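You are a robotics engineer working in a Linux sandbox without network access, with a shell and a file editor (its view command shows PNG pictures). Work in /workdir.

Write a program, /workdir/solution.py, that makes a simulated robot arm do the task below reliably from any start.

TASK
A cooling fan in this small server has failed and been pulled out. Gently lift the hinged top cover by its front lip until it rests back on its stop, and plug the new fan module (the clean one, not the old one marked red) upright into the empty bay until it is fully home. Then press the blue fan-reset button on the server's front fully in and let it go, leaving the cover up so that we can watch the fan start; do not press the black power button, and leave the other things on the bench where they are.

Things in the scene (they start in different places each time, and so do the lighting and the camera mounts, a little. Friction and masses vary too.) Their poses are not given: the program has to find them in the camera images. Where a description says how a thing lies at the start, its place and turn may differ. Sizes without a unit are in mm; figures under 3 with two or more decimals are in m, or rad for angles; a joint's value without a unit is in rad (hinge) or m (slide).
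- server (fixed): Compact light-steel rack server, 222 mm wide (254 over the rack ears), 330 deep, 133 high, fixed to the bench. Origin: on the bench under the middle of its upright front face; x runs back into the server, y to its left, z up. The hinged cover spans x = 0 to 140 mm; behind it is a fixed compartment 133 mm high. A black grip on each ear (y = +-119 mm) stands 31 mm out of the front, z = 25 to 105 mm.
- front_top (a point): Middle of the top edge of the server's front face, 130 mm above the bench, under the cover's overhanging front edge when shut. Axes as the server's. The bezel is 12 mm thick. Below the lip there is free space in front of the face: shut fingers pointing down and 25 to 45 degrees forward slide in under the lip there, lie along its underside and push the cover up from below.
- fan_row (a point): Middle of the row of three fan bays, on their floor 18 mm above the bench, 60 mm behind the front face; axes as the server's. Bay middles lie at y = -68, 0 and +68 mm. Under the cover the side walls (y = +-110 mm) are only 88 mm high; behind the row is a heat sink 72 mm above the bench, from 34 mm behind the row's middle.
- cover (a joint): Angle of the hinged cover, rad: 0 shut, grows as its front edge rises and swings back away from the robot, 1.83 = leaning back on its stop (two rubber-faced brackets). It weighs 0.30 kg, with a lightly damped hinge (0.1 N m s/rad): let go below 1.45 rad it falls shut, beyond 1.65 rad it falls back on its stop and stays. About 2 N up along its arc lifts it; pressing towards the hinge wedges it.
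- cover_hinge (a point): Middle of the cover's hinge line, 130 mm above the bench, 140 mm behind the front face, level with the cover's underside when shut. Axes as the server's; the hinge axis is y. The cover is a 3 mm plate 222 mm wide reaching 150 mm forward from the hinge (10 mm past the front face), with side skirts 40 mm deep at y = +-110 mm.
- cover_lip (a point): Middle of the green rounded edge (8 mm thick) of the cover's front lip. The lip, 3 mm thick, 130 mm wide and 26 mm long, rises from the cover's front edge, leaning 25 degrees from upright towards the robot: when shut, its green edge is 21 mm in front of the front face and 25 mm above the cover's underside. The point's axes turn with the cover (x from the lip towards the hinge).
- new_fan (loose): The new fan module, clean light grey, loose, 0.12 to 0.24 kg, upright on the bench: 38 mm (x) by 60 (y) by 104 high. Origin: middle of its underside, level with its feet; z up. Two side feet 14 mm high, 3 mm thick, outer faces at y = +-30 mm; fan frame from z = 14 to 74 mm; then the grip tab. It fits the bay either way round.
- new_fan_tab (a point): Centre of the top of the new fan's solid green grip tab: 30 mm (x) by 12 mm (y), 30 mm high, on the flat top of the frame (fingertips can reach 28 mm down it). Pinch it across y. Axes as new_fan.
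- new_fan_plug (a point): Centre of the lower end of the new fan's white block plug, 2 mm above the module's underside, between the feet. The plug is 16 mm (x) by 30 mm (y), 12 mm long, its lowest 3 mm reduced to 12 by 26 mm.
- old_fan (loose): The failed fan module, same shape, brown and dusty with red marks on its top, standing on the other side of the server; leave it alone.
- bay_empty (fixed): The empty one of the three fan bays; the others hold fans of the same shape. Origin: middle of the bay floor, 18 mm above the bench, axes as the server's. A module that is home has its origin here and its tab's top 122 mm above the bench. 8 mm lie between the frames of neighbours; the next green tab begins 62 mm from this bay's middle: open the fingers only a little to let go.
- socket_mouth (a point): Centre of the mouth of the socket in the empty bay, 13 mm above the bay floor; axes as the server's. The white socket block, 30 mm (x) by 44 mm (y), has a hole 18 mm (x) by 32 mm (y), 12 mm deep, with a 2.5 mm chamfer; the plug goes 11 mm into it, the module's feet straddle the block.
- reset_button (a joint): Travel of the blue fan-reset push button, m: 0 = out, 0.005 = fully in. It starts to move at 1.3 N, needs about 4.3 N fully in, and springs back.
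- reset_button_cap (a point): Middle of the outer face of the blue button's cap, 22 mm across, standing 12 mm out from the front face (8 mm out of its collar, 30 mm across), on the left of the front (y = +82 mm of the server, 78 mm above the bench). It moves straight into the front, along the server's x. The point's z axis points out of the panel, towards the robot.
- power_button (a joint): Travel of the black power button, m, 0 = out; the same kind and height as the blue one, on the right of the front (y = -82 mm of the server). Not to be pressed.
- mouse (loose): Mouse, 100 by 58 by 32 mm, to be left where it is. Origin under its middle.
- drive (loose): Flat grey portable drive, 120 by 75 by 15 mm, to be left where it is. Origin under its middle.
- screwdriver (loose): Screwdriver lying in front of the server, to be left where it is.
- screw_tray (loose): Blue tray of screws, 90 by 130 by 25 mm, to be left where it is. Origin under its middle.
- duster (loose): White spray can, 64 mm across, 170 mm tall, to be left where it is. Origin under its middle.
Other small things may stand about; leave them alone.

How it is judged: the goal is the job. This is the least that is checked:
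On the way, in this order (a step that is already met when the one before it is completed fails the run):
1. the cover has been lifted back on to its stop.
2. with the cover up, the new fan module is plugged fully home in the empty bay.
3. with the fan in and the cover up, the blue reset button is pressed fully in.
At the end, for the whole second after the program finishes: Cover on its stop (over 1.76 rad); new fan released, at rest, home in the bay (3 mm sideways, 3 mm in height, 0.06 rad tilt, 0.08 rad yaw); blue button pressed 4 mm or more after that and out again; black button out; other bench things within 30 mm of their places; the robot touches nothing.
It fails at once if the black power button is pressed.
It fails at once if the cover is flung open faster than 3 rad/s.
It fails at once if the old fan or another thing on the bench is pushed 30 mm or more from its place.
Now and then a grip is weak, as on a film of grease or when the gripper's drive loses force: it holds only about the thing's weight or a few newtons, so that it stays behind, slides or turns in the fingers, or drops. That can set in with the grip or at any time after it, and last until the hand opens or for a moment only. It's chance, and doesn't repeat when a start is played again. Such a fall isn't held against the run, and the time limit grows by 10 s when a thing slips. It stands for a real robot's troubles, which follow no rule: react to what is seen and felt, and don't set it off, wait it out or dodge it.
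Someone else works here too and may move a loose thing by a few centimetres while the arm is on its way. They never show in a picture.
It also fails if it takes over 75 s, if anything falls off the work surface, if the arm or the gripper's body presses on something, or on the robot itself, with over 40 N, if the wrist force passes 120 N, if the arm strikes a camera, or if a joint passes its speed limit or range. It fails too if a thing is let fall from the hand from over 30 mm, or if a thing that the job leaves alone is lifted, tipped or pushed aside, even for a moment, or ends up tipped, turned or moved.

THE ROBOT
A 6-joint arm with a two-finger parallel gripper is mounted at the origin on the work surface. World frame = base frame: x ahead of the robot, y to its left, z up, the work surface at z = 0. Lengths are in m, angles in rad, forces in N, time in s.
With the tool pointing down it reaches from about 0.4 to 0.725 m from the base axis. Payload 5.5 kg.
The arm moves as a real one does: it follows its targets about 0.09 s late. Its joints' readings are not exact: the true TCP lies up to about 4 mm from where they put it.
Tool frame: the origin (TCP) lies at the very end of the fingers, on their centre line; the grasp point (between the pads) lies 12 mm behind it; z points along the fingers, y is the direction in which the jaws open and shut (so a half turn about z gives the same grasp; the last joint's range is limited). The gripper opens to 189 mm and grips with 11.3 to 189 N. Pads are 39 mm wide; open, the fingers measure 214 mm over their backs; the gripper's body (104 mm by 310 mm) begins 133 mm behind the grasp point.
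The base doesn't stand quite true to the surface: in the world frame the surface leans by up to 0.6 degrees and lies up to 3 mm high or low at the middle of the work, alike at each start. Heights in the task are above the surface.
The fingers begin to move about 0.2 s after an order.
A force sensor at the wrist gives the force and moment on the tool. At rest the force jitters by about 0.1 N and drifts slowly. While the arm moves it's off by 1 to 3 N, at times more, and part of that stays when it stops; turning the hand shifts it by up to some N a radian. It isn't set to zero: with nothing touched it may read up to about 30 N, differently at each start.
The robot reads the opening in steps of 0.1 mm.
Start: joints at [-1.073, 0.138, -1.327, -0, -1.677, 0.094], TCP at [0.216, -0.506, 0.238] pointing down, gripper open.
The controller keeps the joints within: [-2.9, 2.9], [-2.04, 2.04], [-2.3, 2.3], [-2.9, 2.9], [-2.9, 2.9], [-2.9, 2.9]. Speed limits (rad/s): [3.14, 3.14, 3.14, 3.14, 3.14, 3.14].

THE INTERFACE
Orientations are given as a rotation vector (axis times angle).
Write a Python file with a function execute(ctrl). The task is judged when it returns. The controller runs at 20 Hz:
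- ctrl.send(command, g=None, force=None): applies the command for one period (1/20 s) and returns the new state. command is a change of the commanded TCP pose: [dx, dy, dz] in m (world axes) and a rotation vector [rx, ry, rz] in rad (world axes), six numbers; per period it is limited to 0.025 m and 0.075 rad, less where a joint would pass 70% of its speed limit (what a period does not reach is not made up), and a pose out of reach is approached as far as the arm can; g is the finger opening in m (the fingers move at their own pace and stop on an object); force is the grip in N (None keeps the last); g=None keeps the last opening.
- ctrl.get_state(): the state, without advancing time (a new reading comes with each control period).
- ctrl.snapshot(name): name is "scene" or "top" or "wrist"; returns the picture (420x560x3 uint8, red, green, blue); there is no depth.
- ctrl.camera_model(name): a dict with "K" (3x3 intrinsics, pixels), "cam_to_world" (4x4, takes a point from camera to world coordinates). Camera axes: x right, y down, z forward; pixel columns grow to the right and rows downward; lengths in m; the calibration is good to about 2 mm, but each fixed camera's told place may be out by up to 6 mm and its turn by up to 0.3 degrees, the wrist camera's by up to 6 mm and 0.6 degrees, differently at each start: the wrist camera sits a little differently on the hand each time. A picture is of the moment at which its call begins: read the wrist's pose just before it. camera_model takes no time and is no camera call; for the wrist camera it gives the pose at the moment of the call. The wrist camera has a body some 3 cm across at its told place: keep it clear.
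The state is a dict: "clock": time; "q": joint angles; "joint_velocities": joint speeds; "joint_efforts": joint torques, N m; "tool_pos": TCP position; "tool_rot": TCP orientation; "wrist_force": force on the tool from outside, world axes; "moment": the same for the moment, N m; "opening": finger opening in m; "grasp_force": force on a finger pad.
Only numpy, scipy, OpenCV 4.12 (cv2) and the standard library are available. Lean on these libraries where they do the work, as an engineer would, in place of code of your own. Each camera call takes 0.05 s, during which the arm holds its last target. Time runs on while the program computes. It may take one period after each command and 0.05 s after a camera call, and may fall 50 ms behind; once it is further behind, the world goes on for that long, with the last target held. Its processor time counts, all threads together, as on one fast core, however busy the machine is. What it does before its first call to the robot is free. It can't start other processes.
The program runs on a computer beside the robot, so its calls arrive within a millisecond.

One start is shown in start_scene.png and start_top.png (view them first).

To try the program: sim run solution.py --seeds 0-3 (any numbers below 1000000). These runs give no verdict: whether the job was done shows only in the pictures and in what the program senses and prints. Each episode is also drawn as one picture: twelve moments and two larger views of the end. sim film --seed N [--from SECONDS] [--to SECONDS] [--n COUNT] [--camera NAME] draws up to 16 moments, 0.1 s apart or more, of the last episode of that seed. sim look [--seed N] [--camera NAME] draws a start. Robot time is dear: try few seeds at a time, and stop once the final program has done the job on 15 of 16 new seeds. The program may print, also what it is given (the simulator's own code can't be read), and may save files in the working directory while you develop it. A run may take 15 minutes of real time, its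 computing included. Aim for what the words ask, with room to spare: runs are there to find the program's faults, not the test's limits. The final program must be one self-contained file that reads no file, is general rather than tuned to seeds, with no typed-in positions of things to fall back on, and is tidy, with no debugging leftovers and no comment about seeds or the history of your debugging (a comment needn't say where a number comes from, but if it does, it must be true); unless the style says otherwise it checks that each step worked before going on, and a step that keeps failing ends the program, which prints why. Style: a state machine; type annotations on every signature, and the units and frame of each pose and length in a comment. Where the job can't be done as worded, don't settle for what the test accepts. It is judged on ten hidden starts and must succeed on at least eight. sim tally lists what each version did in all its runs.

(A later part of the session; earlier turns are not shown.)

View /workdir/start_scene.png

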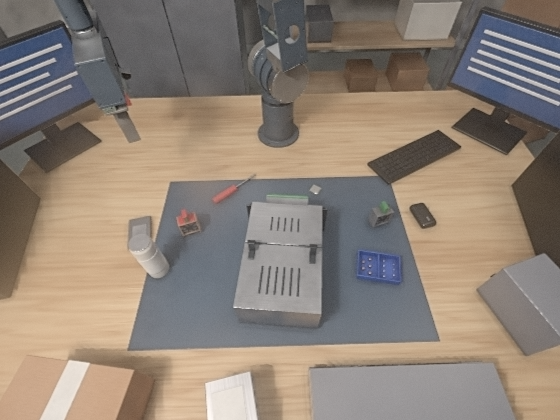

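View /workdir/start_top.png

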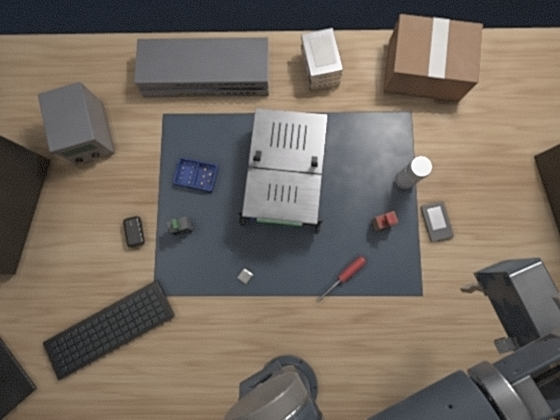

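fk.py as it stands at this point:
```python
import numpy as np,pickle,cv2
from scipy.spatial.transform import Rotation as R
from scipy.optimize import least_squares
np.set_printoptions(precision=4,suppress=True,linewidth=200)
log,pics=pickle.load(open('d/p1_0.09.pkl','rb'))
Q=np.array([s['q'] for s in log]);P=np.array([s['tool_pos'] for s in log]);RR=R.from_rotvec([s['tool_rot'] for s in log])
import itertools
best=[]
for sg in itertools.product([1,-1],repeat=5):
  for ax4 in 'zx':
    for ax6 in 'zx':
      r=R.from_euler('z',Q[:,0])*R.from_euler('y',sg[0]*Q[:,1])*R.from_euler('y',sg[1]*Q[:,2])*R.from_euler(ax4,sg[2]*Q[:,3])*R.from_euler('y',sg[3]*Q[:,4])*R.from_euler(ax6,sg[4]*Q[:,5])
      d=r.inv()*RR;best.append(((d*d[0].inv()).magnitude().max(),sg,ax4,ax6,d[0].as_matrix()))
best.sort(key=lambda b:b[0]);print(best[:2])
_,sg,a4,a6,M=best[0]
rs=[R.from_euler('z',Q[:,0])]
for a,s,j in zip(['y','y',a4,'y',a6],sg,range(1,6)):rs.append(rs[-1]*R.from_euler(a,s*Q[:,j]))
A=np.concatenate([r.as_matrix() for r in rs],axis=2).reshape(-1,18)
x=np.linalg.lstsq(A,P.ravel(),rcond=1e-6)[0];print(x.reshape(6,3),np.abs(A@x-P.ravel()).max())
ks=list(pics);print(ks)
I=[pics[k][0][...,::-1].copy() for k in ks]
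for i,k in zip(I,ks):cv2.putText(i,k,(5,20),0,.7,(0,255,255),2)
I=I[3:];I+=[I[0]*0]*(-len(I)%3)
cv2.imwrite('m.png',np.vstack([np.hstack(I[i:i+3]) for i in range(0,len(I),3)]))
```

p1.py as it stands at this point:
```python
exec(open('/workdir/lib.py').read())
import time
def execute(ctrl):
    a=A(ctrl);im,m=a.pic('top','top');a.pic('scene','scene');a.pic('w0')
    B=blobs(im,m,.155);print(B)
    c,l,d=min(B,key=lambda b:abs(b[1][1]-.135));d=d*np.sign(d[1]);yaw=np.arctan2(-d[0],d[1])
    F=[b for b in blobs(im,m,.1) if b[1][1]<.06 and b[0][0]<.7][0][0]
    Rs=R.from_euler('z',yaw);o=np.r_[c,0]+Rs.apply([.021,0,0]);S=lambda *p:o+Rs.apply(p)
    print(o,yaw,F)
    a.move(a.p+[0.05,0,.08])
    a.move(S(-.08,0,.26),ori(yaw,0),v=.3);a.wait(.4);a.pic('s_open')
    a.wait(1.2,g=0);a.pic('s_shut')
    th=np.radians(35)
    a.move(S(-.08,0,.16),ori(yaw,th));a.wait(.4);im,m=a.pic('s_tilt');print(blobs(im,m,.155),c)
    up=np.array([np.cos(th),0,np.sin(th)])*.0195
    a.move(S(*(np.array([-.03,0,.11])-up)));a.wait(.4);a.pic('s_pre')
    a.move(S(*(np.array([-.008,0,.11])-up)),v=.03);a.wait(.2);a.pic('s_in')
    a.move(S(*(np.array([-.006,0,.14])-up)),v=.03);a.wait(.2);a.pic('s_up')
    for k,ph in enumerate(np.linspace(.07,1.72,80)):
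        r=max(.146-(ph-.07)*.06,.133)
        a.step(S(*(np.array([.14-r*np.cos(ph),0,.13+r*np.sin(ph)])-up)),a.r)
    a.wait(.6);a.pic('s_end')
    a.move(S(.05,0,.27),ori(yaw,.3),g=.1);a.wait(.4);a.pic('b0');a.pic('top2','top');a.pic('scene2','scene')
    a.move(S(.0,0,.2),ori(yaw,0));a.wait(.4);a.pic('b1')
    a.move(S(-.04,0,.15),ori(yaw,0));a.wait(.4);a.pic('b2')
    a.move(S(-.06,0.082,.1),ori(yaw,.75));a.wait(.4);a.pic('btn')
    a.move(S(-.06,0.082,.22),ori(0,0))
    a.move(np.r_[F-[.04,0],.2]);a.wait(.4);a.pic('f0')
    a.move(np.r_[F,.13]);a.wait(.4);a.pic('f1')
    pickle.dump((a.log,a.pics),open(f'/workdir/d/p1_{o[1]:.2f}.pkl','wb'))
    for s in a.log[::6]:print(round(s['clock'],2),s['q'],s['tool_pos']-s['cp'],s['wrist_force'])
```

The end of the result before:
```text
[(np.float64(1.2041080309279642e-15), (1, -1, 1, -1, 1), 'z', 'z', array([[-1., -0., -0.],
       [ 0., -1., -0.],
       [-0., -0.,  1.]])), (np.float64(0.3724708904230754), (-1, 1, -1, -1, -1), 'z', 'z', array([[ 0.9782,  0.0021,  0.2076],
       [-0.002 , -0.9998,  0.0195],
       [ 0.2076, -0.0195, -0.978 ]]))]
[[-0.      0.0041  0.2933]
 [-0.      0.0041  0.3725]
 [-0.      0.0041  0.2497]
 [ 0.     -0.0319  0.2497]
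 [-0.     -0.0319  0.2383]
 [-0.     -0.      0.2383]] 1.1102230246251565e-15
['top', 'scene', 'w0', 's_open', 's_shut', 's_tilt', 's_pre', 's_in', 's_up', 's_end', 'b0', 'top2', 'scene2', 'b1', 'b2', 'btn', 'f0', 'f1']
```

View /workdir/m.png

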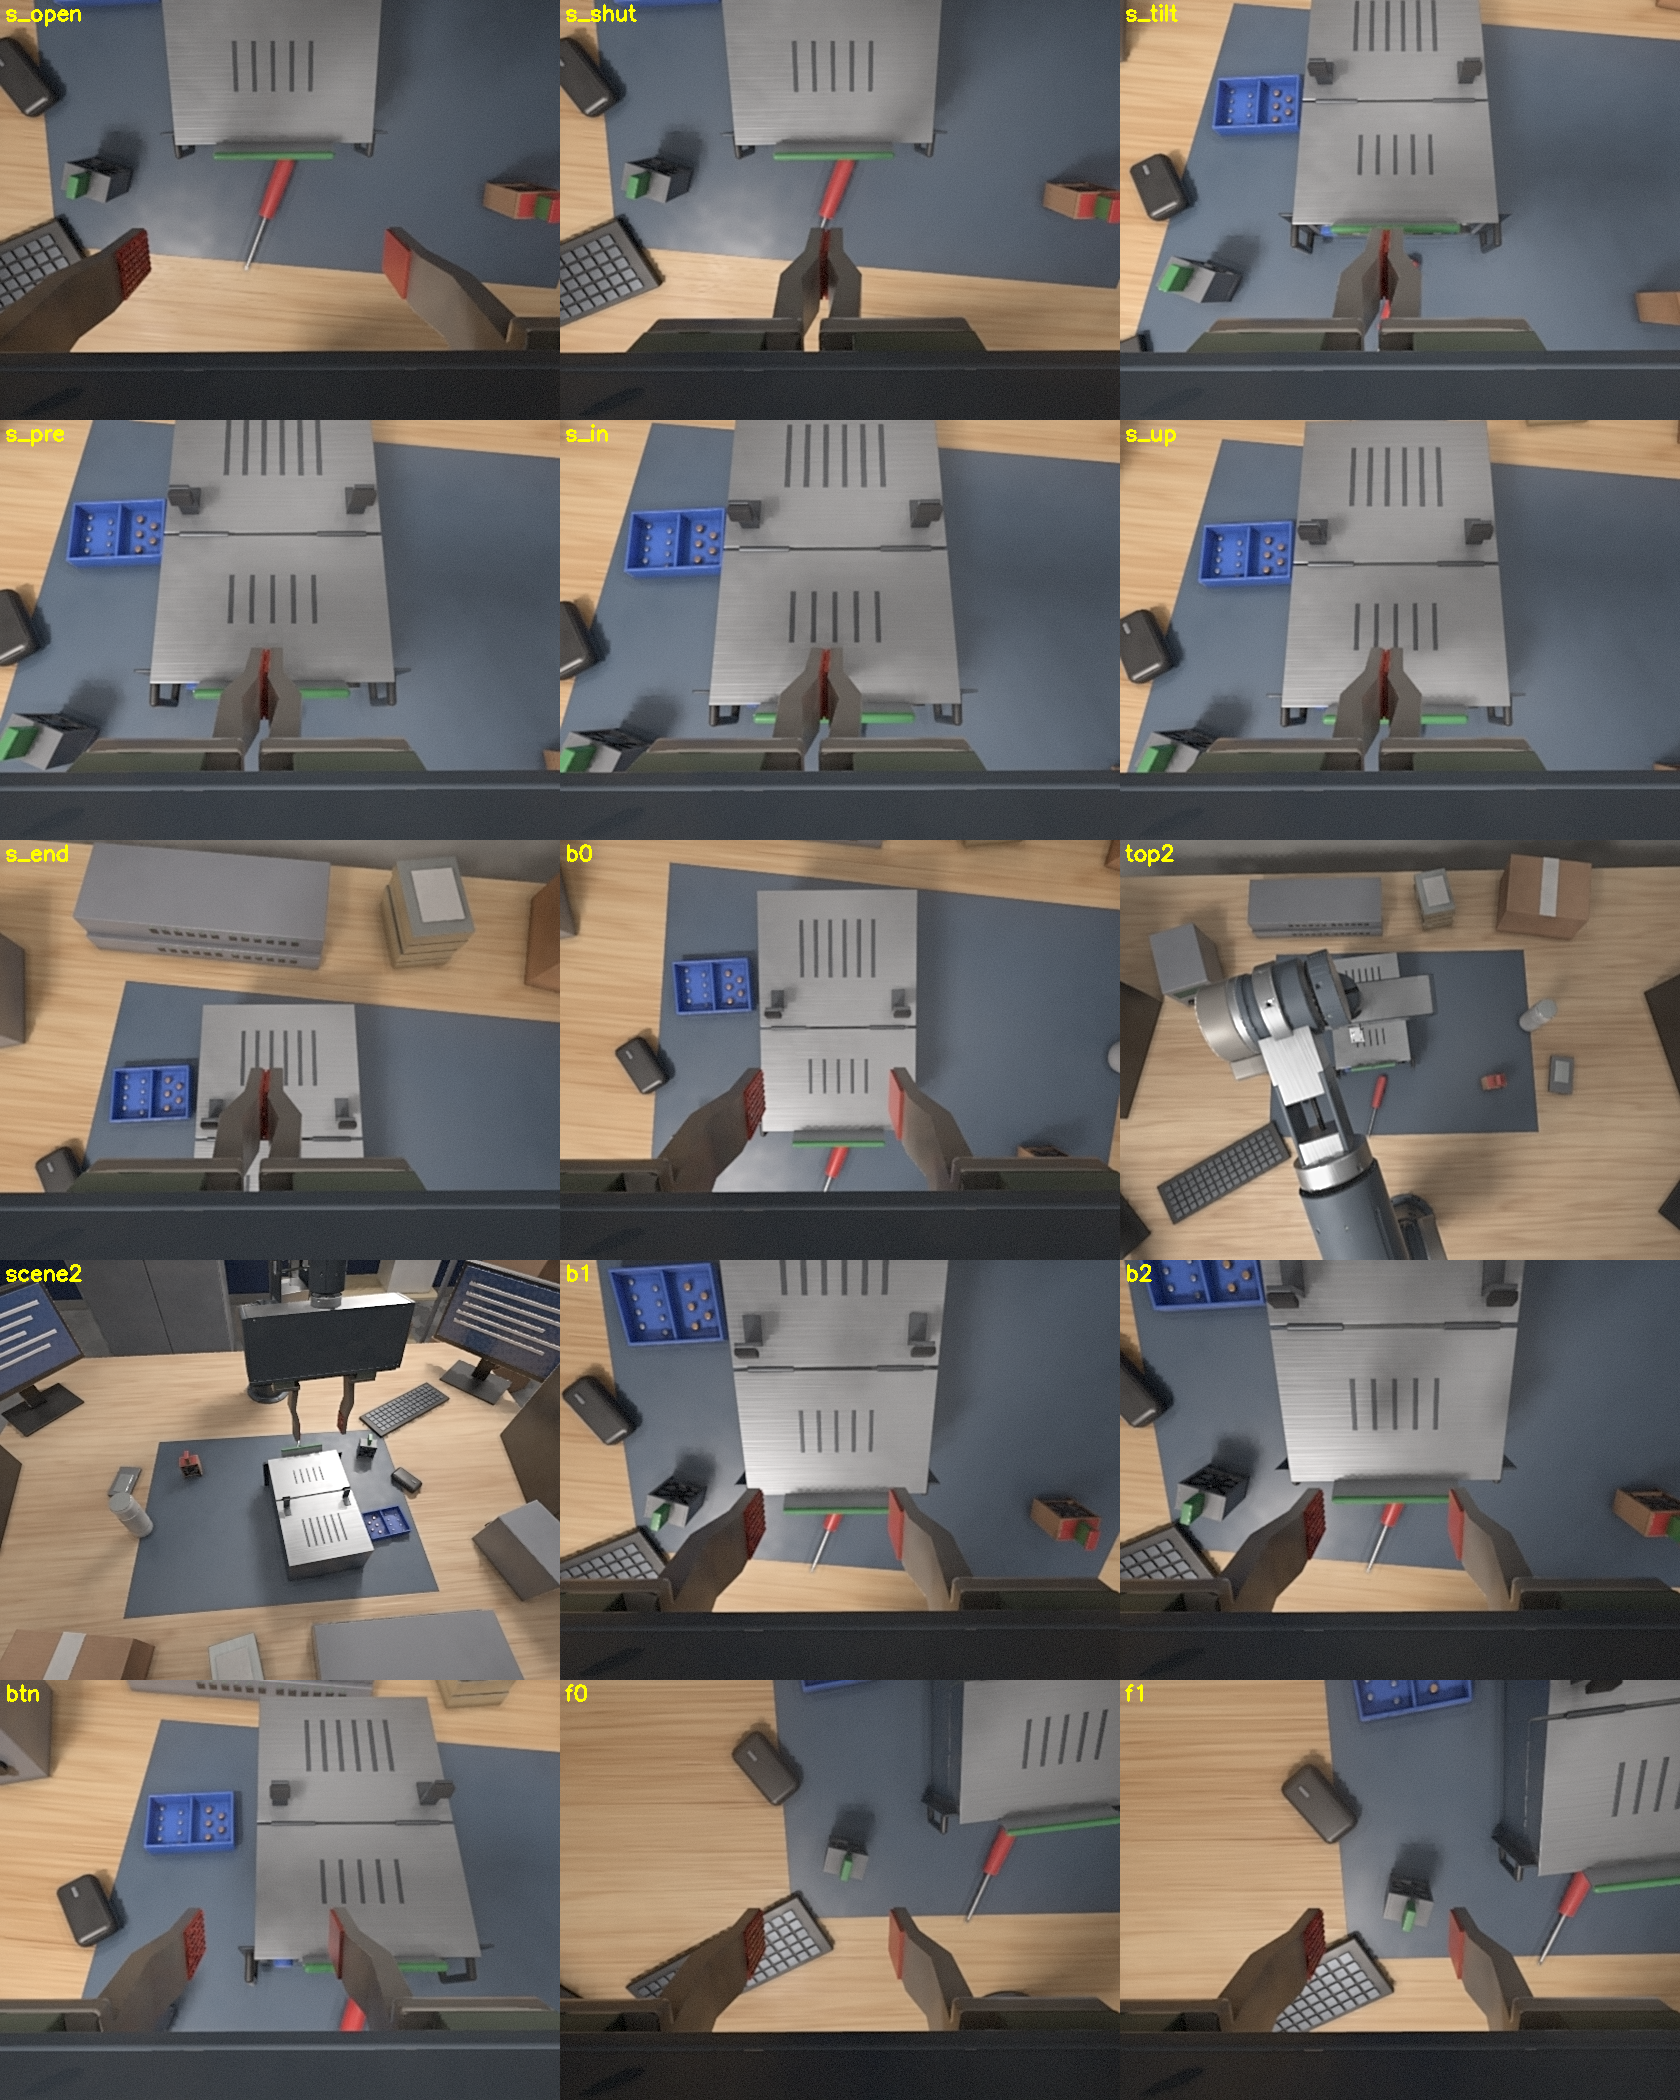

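```bash
cd /workdir; cat >> lib.py <<'E'
from scipy.optimize import least_squares
def fk(q):
    p=np.zeros(3);M=np.eye(3)
    for ax,a,l in zip([(0,0,1),(0,1,0),(0,-1,0),(0,0,1),(0,-1,0),(0,0,1)],q,[(0,.0123,.2933),(0,0,.3725),(0,0,.4994),(0,-.0638,0),(0,0,.4766),(0,0,0)]):
        M=M@cv2.Rodrigues(np.array(ax)*float(a))[0];p=p+M@l
    return p,M@np.diag([-1,-1,1.])
def ik(p,r):
    Mt=r.as_matrix();b=np.arctan2(p[1],p[0])
    def f(q):
        a,M=fk(q);return np.r_[a-p,.3*(M-Mt).ravel()]
    s=least_squares(f,[b,0,-1.6,0,-1.5,b-np.arctan2(Mt[1,0],Mt[0,0])],method='lm');return s.x,s.cost
E
cat > t.py <<'E'
exec(open('lib.py').read())
log,pics=pickle.load(open('d/p1_0.09.pkl','rb'))
print(fk(log[100]['q'])[0]-log[100]['tool_pos'])
for nm,off in(('lip',(-.012,0,.118)),('btn',(-.03,.082,.078))):
 for x in(.47,.49,.52,.56,.6):
  for y in(-.1,0,.1):
    o=[]
    for t in(10,15,20,25,30,35,45):
        r=ori(0,np.radians(t));q,c=ik(np.array([x,y,0])+off-r.apply([.017,0,0]),r);o.append(q[2])
    print(nm,x,y,np.round(o,2))
o=[]
for k,sl in(('s_open',np.s_[215:335,80:200]),('s_open',np.s_[215:335,360:480]),('s_shut',np.s_[215:335,205:325]),('b1',np.s_[215:335,120:240]),('b1',np.s_[215:335,310:430]),('w0',np.s_[215:335,360:480])):
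    o.append(cv2.resize(pics[k][0][sl][...,::-1],None,fx=5,fy=5,interpolation=cv2.INTER_CUBIC))
cv2.imwrite('m.png',np.vstack([np.hstack(o[:3]),np.hstack(o[3:])]))
E
python3 t.py
```

View /workdir/m.png

```text
[ 0.0001 -0.0001 -0.    ]
lip 0.47 -0.1 [-2.03 -2.14 -2.24 -2.33 -2.43 -2.53 -2.72]
lip 0.47 0 [-2.07 -2.18 -2.29 -2.4  -2.51 -2.63 -2.89]
lip 0.47 0.1 [-2.05 -2.16 -2.27 -2.38 -2.49 -2.61 -2.85]
lip 0.49 -0.1 [-1.99 -2.09 -2.2  -2.3  -2.4  -2.5  -2.69]
lip 0.49 0 [-2.03 -2.14 -2.25 -2.36 -2.47 -2.59 -2.85]
lip 0.49 0.1 [-2.   -2.11 -2.23 -2.34 -2.46 -2.57 -2.81]
lip 0.52 -0.1 [-1.92 -2.03 -2.14 -2.24 -2.34 -2.44 -2.64]
lip 0.52 0 [-1.96 -2.07 -2.18 -2.3  -2.41 -2.53 -2.78]
lip 0.52 0.1 [-1.93 -2.05 -2.16 -2.28 -2.4  -2.52 -2.76]
lip 0.56 -0.1 [-1.83 -1.94 -2.05 -2.16 -2.26 -2.37 -2.56]
lip 0.56 0 [-1.86 -1.98 -2.09 -2.21 -2.33 -2.45 -2.69]
lip 0.56 0.1 [-1.84 -1.96 -2.08 -2.19 -2.31 -2.44 -2.68]
lip 0.6 -0.1 [-1.72 -1.84 -1.96 -2.07 -2.18 -2.28 -2.48]
lip 0.6 0 [-1.76 -1.88 -2.   -2.12 -2.24 -2.36 -2.6 ]
lip 0.6 0.1 [-1.73 -1.86 -1.98 -2.1  -2.23 -2.35 -2.59]
btn 0.47 -0.1 [-2.18 -2.28 -2.39 -2.5  -2.62 -2.74 -3.07]
btn 0.47 0 [-2.16 -2.27 -2.38 -2.5  -2.62 -2.74 -3.  ]
btn 0.47 0.1 [-2.09 -2.19 -2.3  -2.41 -2.51 -2.61 -2.8 ]
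btn 0.49 -0.1 [-2.13 -2.24 -2.35 -2.46 -2.58 -2.7  -2.99]
btn 0.49 0 [-2.12 -2.23 -2.34 -2.46 -2.58 -2.7  -2.95]
btn 0.49 0.1 [-2.04 -2.15 -2.26 -2.37 -2.48 -2.58 -2.77]
btn 0.52 -0.1 [-2.06 -2.17 -2.29 -2.4  -2.51 -2.63 -2.9 ]
btn 0.52 0 [-2.05 -2.16 -2.28 -2.4  -2.51 -2.64 -2.89]
btn 0.52 0.1 [-1.98 -2.09 -2.2  -2.31 -2.42 -2.53 -2.73]
btn 0.56 -0.1 [-1.96 -2.08 -2.19 -2.31 -2.43 -2.54 -2.79]
btn 0.56 0 [-1.95 -2.07 -2.19 -2.31 -2.43 -2.55 -2.8 ]
btn 0.56 0.1 [-1.88 -2.   -2.11 -2.23 -2.35 -2.46 -2.67]
btn 0.6 -0.1 [-1.86 -1.98 -2.1  -2.22 -2.33 -2.45 -2.69]
btn 0.6 0 [-1.85 -1.97 -2.09 -2.21 -2.34 -2.46 -2.71]
btn 0.6 0.1 [-1.78 -1.9  -2.02 -2.14 -2.26 -2.38 -2.6 ]
```

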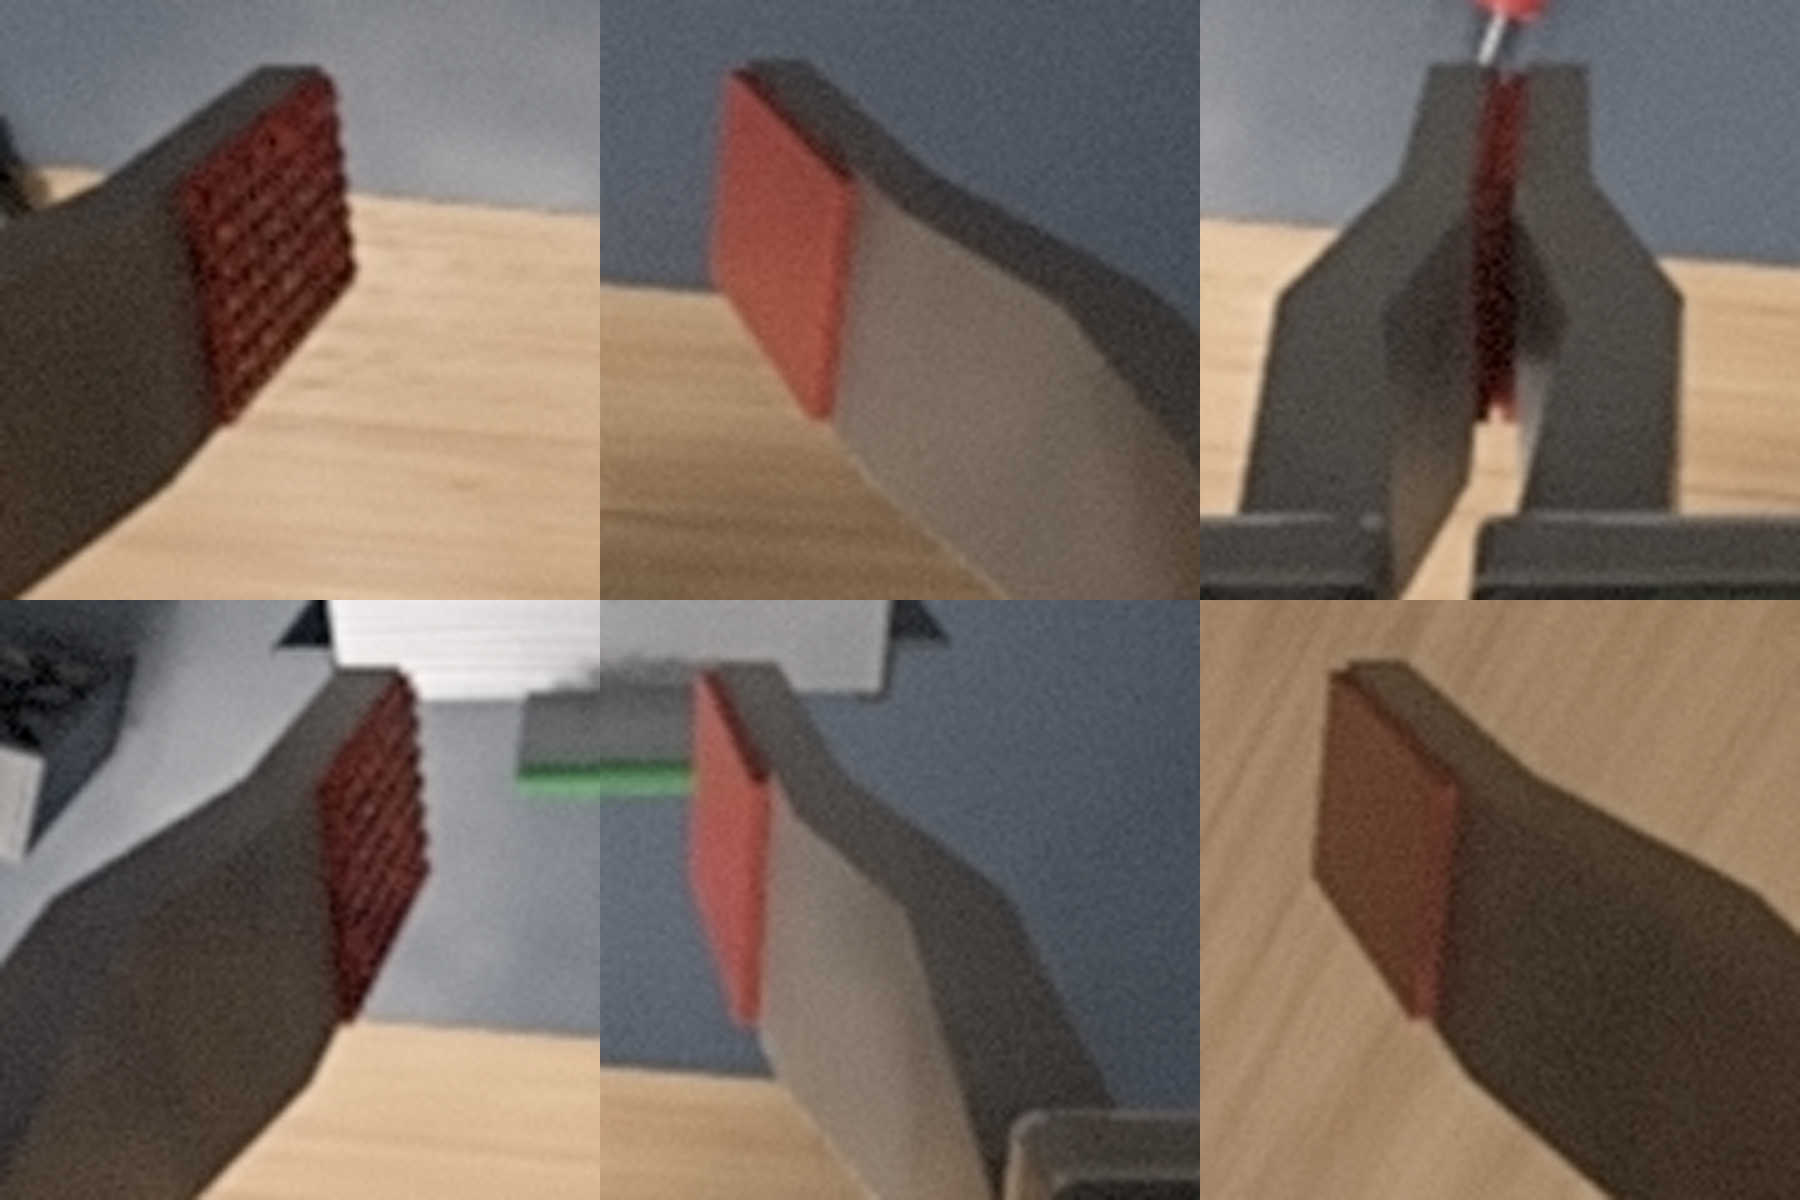

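```bash
cd /workdir; cat > p2.py <<'E'
exec(open('/workdir/lib.py').read())
def execute(ctrl):
    a=A(ctrl);im,m=a.pic('top','top');a.pic('scene','scene');a.pic('w0')
    B=blobs(im,m,.155)
    c,l,d=min(B,key=lambda b:abs(b[1][1]-.135));d=d*np.sign(d[1]);yaw=np.arctan2(-d[0],d[1])
    F=[b for b in blobs(im,m,.1) if b[1][1]<.06 and b[0][0]<.7][0][0]
    Rs=R.from_euler('z',yaw);o=np.r_[c,0]+Rs.apply([.021,0,0]);S=lambda *p:o+Rs.apply(p)
    print(o,yaw,F)
    a.move(a.p+[0.1,0.05,.04])
    a.move(S(-.05,0,.22),ori(yaw,0),v=.35);a.wait(.4);im,m=a.pic('s_open')
    a.wait(1.1,g=0);a.pic('s_shut')
    c=min(blobs(im,m,.155),key=lambda b:abs(b[1][1]-.135))[0];o=np.r_[c,0]+Rs.apply([.021,0,0]);print(o)
    th=np.radians(19)
    up=np.array([np.cos(th),0,np.sin(th)])*.0195;ax=np.array([np.sin(th),0,-np.cos(th)])
    touch=np.array([-.025,0,.1535])
    a.move(S(*(touch-up-.03*ax-[.01,0,0])),ori(yaw,th));a.wait(.4);im,m=a.pic('s_tilt')
    c0=touch+.04*ax
    a.move(S(*(c0-up-[.01,0,0])),v=.1);a.wait(.3);a.pic('s_pre');k0=len(a.log)
    a.move(S(*(c0-up)),v=.03);a.wait(.2);a.pic('s_in')
    r0=np.hypot(c0[0]-.14,c0[2]-.13);p0=np.arctan2(c0[2]-.13,.14-c0[0])
    for ph in np.linspace(p0,1.72,90):
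        r=np.interp(ph,[p0,.05,.4],[r0,.146,.135])
        a.step(S(*(np.array([.14-r*np.cos(ph),0,.13+r*np.sin(ph)])-up)),a.r)
    a.wait(.6);a.pic('s_end');k1=len(a.log)
    a.move(S(.05,0,.24),ori(yaw,.1),g=.1);a.wait(.4);a.pic('b0')
    a.move(S(.03,0,.15),ori(yaw,0));a.wait(.4);a.pic('b1')
    a.move(S(-.03,0,.16),ori(yaw,.15));a.wait(.4);a.pic('b2')
    a.move(S(-.06,0.082,.15),ori(yaw,.15),g=0);a.wait(.2);a.pic('btn0')
    a.move(S(-.05,0.082,.08),ori(yaw,.2));a.wait(.4);a.pic('btn')
    a.move(S(-.06,0.082,.22),ori(0,0),g=.1)
    a.move(np.r_[F-[.03,0],.2]);a.wait(.4);im,m=a.pic('f0');a.pic('top2','top');a.pic('scene2','scene')
    F,l,d=min(blobs(im,m,.098),key=lambda b:np.linalg.norm(b[0]-F));d=d*np.sign(d[0]);print(F,l,d)
    a.move(np.r_[F,.125],ori(np.arctan2(d[1],d[0])),g=.06);a.wait(.4);a.pic('f1')
    a.move(np.r_[F,.085],v=.08);a.wait(.3);a.pic('f2');k2=len(a.log)
    a.wait(.9,g=0,f=50);a.pic('f3')
    a.move(np.r_[F,.13],v=.08);a.wait(.4);a.pic('f4');a.pic('scene3','scene')
    a.move(np.r_[F,.087],v=.08);a.wait(.6,g=.06)
    pickle.dump((a.log,a.pics),open(f'/workdir/d/p2_{o[1]:.2f}.pkl','wb'))
    for s in a.log[k0:k1:5]+a.log[k2::4]:print(round(s['clock'],2),s['q'][2].round(2),s['tool_pos']-s['cp'],s['wrist_force'],s['moment'],s['opening'],s['grasp_force'])
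E
sim run p2.py --seeds 1-2; ls d
cat > mont.py <<'E'
import sys,pickle,cv2,numpy as np
log,pics=pickle.load(open(sys.argv[1],'rb'));ks=sys.argv[2:] or list(pics)
I=[pics[k][0][...,::-1].copy() for k in ks]
for i,k in zip(I,ks):cv2.putText(i,k,(5,20),0,.7,(0,255,255),2)
I+=[I[0]*0]*(-len(I)%3)
cv2.imwrite('m.png',np.vstack([np.hstack(I[i:i+3]) for i in range(0,len(I),3)]))
E
python3 mont.py d/p2_0.09.pkl s_open s_pre s_end b0 b1 b2 btn0 btn f0 f1 f3 f4
```

View /workdir/m.png

```text
seed 1: ran (27.65 s)
  peaks (forces smoothed over 0.04 s; joint_speed as a share of its limit): {'wrist_N': 71.09, 'joint_speed': 0.41}
  printed:
    [0.4886 0.0948 0.    ] 0.11209860390246668 [0.3958 0.3405]
    [0.4901 0.0959 0.    ]
    [0.3979 0.3424] [0.0146 0.0327] [ 0.9745 -0.2243]
    7.55 -2.24 [ 0.     -0.0008  0.0006] [ 1.0745 -4.5309 -2.3938] [-0.0756  1.2309 -0.0655] 0.000435 0.0
    7.8 -2.24 [-0.0058 -0.0021 -0.0045] [-0.0453 -4.8899 -3.5896] [-0.1066  1.399  -0.0754] 0.000435 0.0
    8.05 -2.22 [-0.0014 -0.0008 -0.0014] [ 1.4124 -4.1046 -2.5954] [-0.0688  1.16   -0.0667] 0.000435 0.0
    8.35 -2.22 [-0.0007 -0.0003 -0.0028] [-0.7061 -5.239  -4.738 ] [-0.1903  1.5106 -0.0979] 0.000435 0.0
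    8.6 -2.19 [-0.0009  0.0002 -0.0042] [-3.0269 -2.4992 -3.8644] [0.2362 2.296  0.1498] 0.000435 1.8842111091362312
    8.85 -2.15 [-0.0017  0.     -0.0042] [-7.0987 -3.3796 -1.774 ] [0.297  3.2437 0.2454] 0.000435 3.727654537651688
    9.1 -2.11 [-0.0027 -0.0002 -0.0042] [-12.1531  -3.956   -0.9618] [0.1553 4.6736 0.1986] 0.000435 5.961081987530221
    9.35 -2.07 [-0.006  -0.0006 -0.0055] [-34.8746  -4.6303   7.8933] [0.0699 9.94   0.3787] 0.000435 15.2746721978815
    9.6 -2.04 [-0.0087 -0.001  -0.0066] [-58.8083  -5.298   21.2739] [-0.1478 15.1335  0.471 ] 0.000435 24.695662627126467
    9.85 -2.0 [-0.0084 -0.0011 -0.0055] [-60.8583  -7.0635  30.2274] [-0.3954 14.7836  0.3503] 0.000435 24.439989440725185
    10.1 -1.96 [-0.0036 -0.0003 -0.0032] [-7.2185 -6.6407  2.1223] [-0.6123  3.156  -0.1936] 0.000435 3.598910233922652
    10.35 -1.92 [-0.0022 -0.0003 -0.0024] [-0.2434 -4.1611 -3.0085] [0.0675 1.7405 0.0166] 0.000435 0.8041816204633534
    10.6 -1.88 [-0.0029 -0.0005 -0.0024] [ 1.0344 -4.4854 -4.0988] [-0.1003  1.57   -0.0587] 0.000435 0.5294462370284236
    10.85 -1.83 [-0.0033 -0.0006 -0.0021] [ 0.069  -4.3373 -3.4469] [-0.2166  1.5429 -0.0947] 0.000435 0.5169222843665011
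    11.1 -1.79 [-0.0035 -0.0006 -0.0017] [ 0.2086 -5.31   -3.3859] [-0.3128  1.5233 -0.1504] 0.000435 0.5147000568973681
    11.35 -1.75 [-0.0037 -0.0007 -0.0013] [ 0.4365 -5.0752 -2.876 ] [-0.4136  1.5075 -0.1891] 0.000435 0.5269514040230661
    11.6 -1.71 [-0.0039 -0.0006 -0.0009] [-0.4595 -5.1554 -2.2623] [-0.2937  1.4783 -0.1352] 0.000435 0.4733515145153433
    11.85 -1.67 [-0.004  -0.0005 -0.0005] [-0.3225 -4.9522 -1.3768] [-0.1695  1.4657 -0.0912] 0.000435 0.43416690052254125
    12.1 -1.63 [-0.0041 -0.0006 -0.0001] [ 0.8771 -4.2899 -2.4512] [-0.1453  1.3852 -0.0743] 0.000435 0.34949261050679414
    12.35 -1.6 [-0.0046 -0.0007  0.0002] [ 0.9134 -4.5935 -2.1977] [-0.0769  1.3263 -0.0593] 0.000435 0.25760271382795796
    12.6 -1.56 [-0.0056 -0.0011  0.0002] [ 0.2471 -4.3181 -1.8559] [-0.1049  1.3281 -0.0766] 0.000435 0.1981655091797344
    12.85 -1.53 [-0.0007 -0.0004  0.0002] [ 2.4935 -4.2025 -2.7477] [-0.0609  1.0933 -0.06  ] 0.000435 0.0
    13.1 -1.53 [-0.0002 -0.0003  0.0003] [ 1.2133 -4.5451 -2.4906] [-0.0889  1.2227 -0.0716] 0.000435 0.0
    13.35 -1.53 [ 0.0001 -0.0002  0.0004] [ 1.1898 -4.3721 -2.4822] [-0.0883  1.2329 -0.0672] 0.000435 0.0
    22.65 -1.69 [-0.0002 -0.      0.0003] [ 1.94   -5.1002 -2.9462] [ 0.0544  0.0575 -0.0539] 0.06003 0.0
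    22.85 -1.69 [-0.0002 -0.      0.0003] [ 2.0875 -5.0035 -2.9931] [ 0.0281  0.0531 -0.0678] 0.053505 0.0
    23.05 -1.69 [-0.0001  0.      0.0003] [ 2.5397 -4.1776 -4.6383] [ 0.197  -0.031  -0.0586] 0.011745 49.960418343544006
    23.25 -1.69 [-0.0001  0.      0.0003] [ 2.6834 -4.8437 -4.8827] [ 0.0977 -0.0491 -0.0529] 0.01189 30.74198842048645
    23.45 -1.69 [-0.0001  0.      0.0003] [ 1.9806 -4.9778 -4.5573] [ 0.0559  0.059  -0.0556] 0.01189 27.86543995141983
    23.7 -1.69 [-0.0001  0.     -0.0034] [ 1.9297 -4.9801 -4.6796] [ 0.0559  0.0661 -0.0559] 0.01189 27.86397099494934
    23.9 -1.68 [-0.0028 -0.0027 -0.0106] [ 1.4947 -5.4636 -5.7367] [ 0.0327  0.0882 -0.0525] 0.01189 27.863517701625824
    24.1 -1.65 [-0.0009 -0.0008 -0.0075] [ 1.6562 -5.0588 -4.581 ] [ 0.0756  0.0455 -0.0535] 0.01189 27.864015698432922
    24.3 -1.63 [-0.0003 -0.0001 -0.0036] [ 2.4232 -5.3435 -3.8946] [ 0.0656  0.0647 -0.0616] 0.01189 27.864334881305695
    24.5 -1.62 [-0.0001  0.      0.0003] [ 2.1542 -5.0099 -4.6541] [ 0.0639  0.0668 -0.0535] 0.01189 27.86417841911316
    24.7 -1.62 [-0.0002 -0.      0.0003] [ 1.9861 -4.9933 -4.9733] [ 0.0602  0.0707 -0.0551] 0.01189 27.863025963306427
    25.0 -1.62 [ 0.0001 -0.0003  0.002 ] [ 2.061 -5.178 -4.935] [ 0.0516  0.0734 -0.0547] 0.01189 27.864380478858948
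    25.2 -1.62 [0.0024 0.0021 0.0104] [ 2.7652 -4.4747 -3.4391] [ 0.1405 -0.0055 -0.0559] 0.01189 27.862683534622192
    25.4 -1.65 [0.0014 0.001  0.0094] [ 1.8163 -5.1383 -4.4949] [ 0.0348  0.0867 -0.0587] 0.01189 27.8633451461792
    25.6 -1.67 [0.0005 0.     0.0055] [ 1.9213 -5.1751 -5.3075] [ 0.0482  0.0782 -0.0563] 0.01189 27.86402016878128
    25.8 -1.68 [ 0.0002 -0.0003  0.001 ] [ 1.8443 -5.046  -5.5636] [ 0.0565  0.0757 -0.0597] 0.01189 27.863984405994415
    26.0 -1.68 [ 0.0002 -0.0002  0.0006] [ 1.7324 -5.2919 -3.1747] [ 0.0514  0.0787 -0.0405] 0.018415 0.0
    26.2 -1.68 [ 0.0002 -0.0002  0.0006] [ 2.0043 -4.9644 -2.8605] [ 0.053   0.059  -0.0523] 0.058145 0.0
seed 2: ran (27.8 s)
  peaks (forces smoothed over 0.04 s; joint_speed as a share of its limit): {'wrist_N': 64.35, 'joint_speed': 0.4}; upsets: ['new_fan was moved 19 mm at 20.9 s']
  printed:
    [ 0.5233 -0.0593  0.    ] -0.11084996459192421 [ 0.5137 -0.2422]
    [ 0.5169 -0.0567  0.    ]
    [ 0.5097 -0.2459] [0.0156 0.0332] [ 0.9951 -0.0991]
    7.1 -2.19 [-0.0002 -0.0003  0.0004] [ -0.4423  -1.9282 -10.1128] [0.3331 1.1251 0.0141] 0.000435 0.0
    7.35 -2.19 [-0.0058 -0.0005 -0.0043] [ -1.9001  -1.8398 -11.7609] [ 0.3286  1.2965 -0.0074] 0.000435 0.0
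    7.6 -2.18 [-0.0021 -0.0009 -0.0014] [ 0.1126 -2.1052 -9.8645] [0.3184 1.0426 0.0056] 0.000435 0.0
    7.9 -2.17 [-0.0002 -0.0009  0.0002] [ -0.7821  -2.0029 -10.3489] [0.3308 1.1131 0.0055] 0.000435 0.0
    8.15 -2.15 [-0.0004 -0.0004 -0.0041] [ -2.0346  -3.039  -11.5278] [ 0.1669  1.6933 -0.0718] 0.000435 0.9660863131284714
    8.4 -2.11 [-0.0015 -0.0002 -0.0042] [ -6.3908  -2.4277 -10.3726] [ 0.1893  2.6833 -0.0773] 0.000435 2.90865495800972
    8.65 -2.07 [-0.0022 -0.0001 -0.004 ] [-9.5183 -2.0272 -8.6524] [ 0.3408  3.2553 -0.009 ] 0.000435 4.064133286801734
    8.9 -2.03 [-0.0051  0.0002 -0.0051] [-27.202    1.9151  -3.3515] [1.272  7.7739 0.2172] 0.000435 11.774865354410704
    9.15 -2.0 [-0.0085  0.0005 -0.0064] [-52.5264   6.0745   9.0368] [ 2.4922 13.4719  0.453 ] 0.000435 22.183184855411756
    9.4 -1.96 [-0.0085  0.0006 -0.0058] [-57.5297   7.7778  18.1177] [ 2.6788 13.855   0.491 ] 0.000435 23.13119462580289
    9.65 -1.92 [-0.0023  0.0002 -0.0028] [-6.4772 -0.9639 -6.8951] [0.7098 2.5689 0.137 ] 0.000435 2.7238517736523704
    9.9 -1.88 [-0.0023  0.0002 -0.0025] [ -2.0752  -1.1749 -10.8616] [0.6019 1.593  0.1166] 0.000435 0.8411871143562166
    10.15 -1.84 [-0.0028  0.0001 -0.0025] [ -1.435   -1.4845 -11.717 ] [0.4547 1.4673 0.0538] 0.000435 0.568625078722107
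    10.4 -1.79 [-0.0032  0.0002 -0.0022] [ -1.6294  -1.5645 -11.4924] [0.431  1.4468 0.043 ] 0.000435 0.5400668549009424
    10.65 -1.75 [-0.0035  0.0002 -0.0018] [ -0.8398  -1.2284 -11.7657] [0.4696 1.427  0.0579] 0.000435 0.5198696123989066
    10.9 -1.71 [-0.0037  0.0003 -0.0014] [ -1.3639  -1.0703 -10.3696] [0.598  1.4037 0.1119] 0.000435 0.5196284686462604
    11.15 -1.67 [-0.0038  0.0003 -0.0009] [-1.8666 -0.8077 -9.9026] [0.5431 1.3851 0.0945] 0.000435 0.494935817860096
    11.4 -1.63 [-0.004   0.0002 -0.0006] [-1.6819 -1.818  -9.3781] [0.4295 1.3641 0.038 ] 0.000435 0.4496141744311899
    11.65 -1.59 [-0.0041  0.0002 -0.0002] [-1.3851 -1.872  -9.8584] [0.3907 1.3037 0.035 ] 0.000435 0.3699229226913303
    11.9 -1.55 [-0.0041  0.0003  0.0002] [-1.334  -1.8019 -9.2727] [0.3827 1.2361 0.0294] 0.000435 0.28513481287518516
    12.15 -1.51 [-0.0045  0.0003  0.0005] [ -0.6685  -1.4299 -10.0124] [0.3648 1.1738 0.0146] 0.000435 0.19184635839792463
    12.4 -1.48 [-0.0031 -0.      0.0001] [ 1.0211 -1.828  -9.9693] [0.3049 0.9259 0.0104] 0.000435 0.017715082094582613
    12.65 -1.47 [-0.0005 -0.0002  0.0002] [ -0.592   -2.0452 -10.0812] [0.3186 1.1059 0.0015] 0.000435 0.0
    12.9 -1.47 [-0.0001 -0.0002  0.0003] [ -0.6306  -1.9251 -10.2221] [ 0.3322  1.1158 -0.0017] 0.000435 0.0
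    22.8 -1.57 [ 0.     -0.0001  0.0004] [ -0.44    -2.209  -10.2598] [ 0.1912 -0.0338  0.0012] 0.06003 0.0
    23.0 -1.57 [ 0.     -0.0001  0.0004] [ -0.4912  -2.0141 -10.1854] [ 0.178  -0.0261 -0.0126] 0.053505 0.0
    23.2 -1.57 [ 0.     -0.      0.0004] [ -0.602   -1.4431 -11.2933] [ 0.2584  0.0384 -0.0074] 0.0116 49.82683002948761
    23.4 -1.57 [ 0.     -0.      0.0003] [ -0.4974  -1.9874 -12.0817] [ 0.1905  0.0154 -0.0033] 0.0116 49.82681214809418
    23.6 -1.57 [ 0.     -0.      0.0003] [ -0.5599  -2.0222 -11.999 ] [0.2058 0.0043 0.0008] 0.0116 49.82924044132233
    23.85 -1.57 [ 0.     -0.     -0.0034] [ -0.4376  -2.1296 -12.0275] [ 0.1976 -0.0044 -0.0056] 0.0116 49.82841432094574
    24.05 -1.56 [-0.0035  0.0013 -0.0109] [ -0.7745  -2.3024 -13.7328] [0.2176 0.04   0.0071] 0.0116 49.82965171337128
    24.25 -1.53 [-0.001   0.0003 -0.0076] [ -0.2503  -2.1722 -11.9987] [ 0.1977 -0.0302 -0.0017] 0.0116 49.829195737838745
    24.45 -1.51 [-0.0001  0.     -0.0036] [ -0.4149  -2.0577 -11.4645] [0.1926 0.001  0.0028] 0.0116 49.82841968536377
    24.65 -1.5 [ 0.0001 -0.0001  0.0003] [ -0.2008  -2.1477 -11.7757] [ 0.1965 -0.0067  0.0043] 0.0116 49.828712940216064
    24.85 -1.5 [ 0.     -0.      0.0003] [ -0.4036  -2.0642 -12.1476] [0.1978 0.0067 0.0031] 0.0116 49.830161333084106
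    25.15 -1.5 [ 0.    -0.     0.002] [ -0.3516  -1.974  -12.2399] [ 0.2039 -0.0062  0.0086] 0.0116 49.829766154289246
    25.35 -1.5 [ 0.0031 -0.0012  0.0105] [ -0.0258  -2.6631 -11.1466] [ 0.1608 -0.1117 -0.0031] 0.0116 49.82913672924042
    25.55 -1.53 [ 0.0018 -0.0007  0.0096] [ -0.4247  -2.0083 -12.0652] [0.2079 0.0355 0.0041] 0.0116 49.82786536216736
    25.75 -1.55 [ 0.0005 -0.0002  0.0056] [  0.0607  -2.1789 -12.2602] [0.2007 0.0119 0.0041] 0.0116 49.82965350151062
    25.95 -1.56 [ 0.0001 -0.0001  0.001 ] [ -0.3563  -1.9253 -12.8318] [ 0.2036  0.002  -0.0016] 0.0116 49.82931911945343
    26.15 -1.56 [ 0.0001 -0.0001  0.0005] [ -0.2319  -1.7928 -10.6028] [ 0.2546 -0.0333  0.0183] 0.018125 0.0
    26.35 -1.56 [ 0.0001 -0.0001  0.0006] [ -0.2335  -2.0323 -10.1045] [ 0.1955 -0.0301 -0.0009] 0.058 0.0
seed 1 drawn, picture: /workdir/pics/film_4_1.png
seed 2 drawn, picture: /workdir/pics/film_4_2.png
2 run
closed.png
p0.pkl
p1_0.09.pkl
p2_-0.06.pkl
p2_0.10.pkl
Traceback (most recent call last):
  File "/workdir/mont.py", line 2, in <module>
    log,pics=pickle.load(open(sys.argv[1],'rb'));ks=sys.argv[2:] or list(pics)
                         ~~~~^^^^^^^^^^^^^^^^^^
FileNotFoundError: [Errno 2] No such file or directory: 'd/p2_0.09.pkl'
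```

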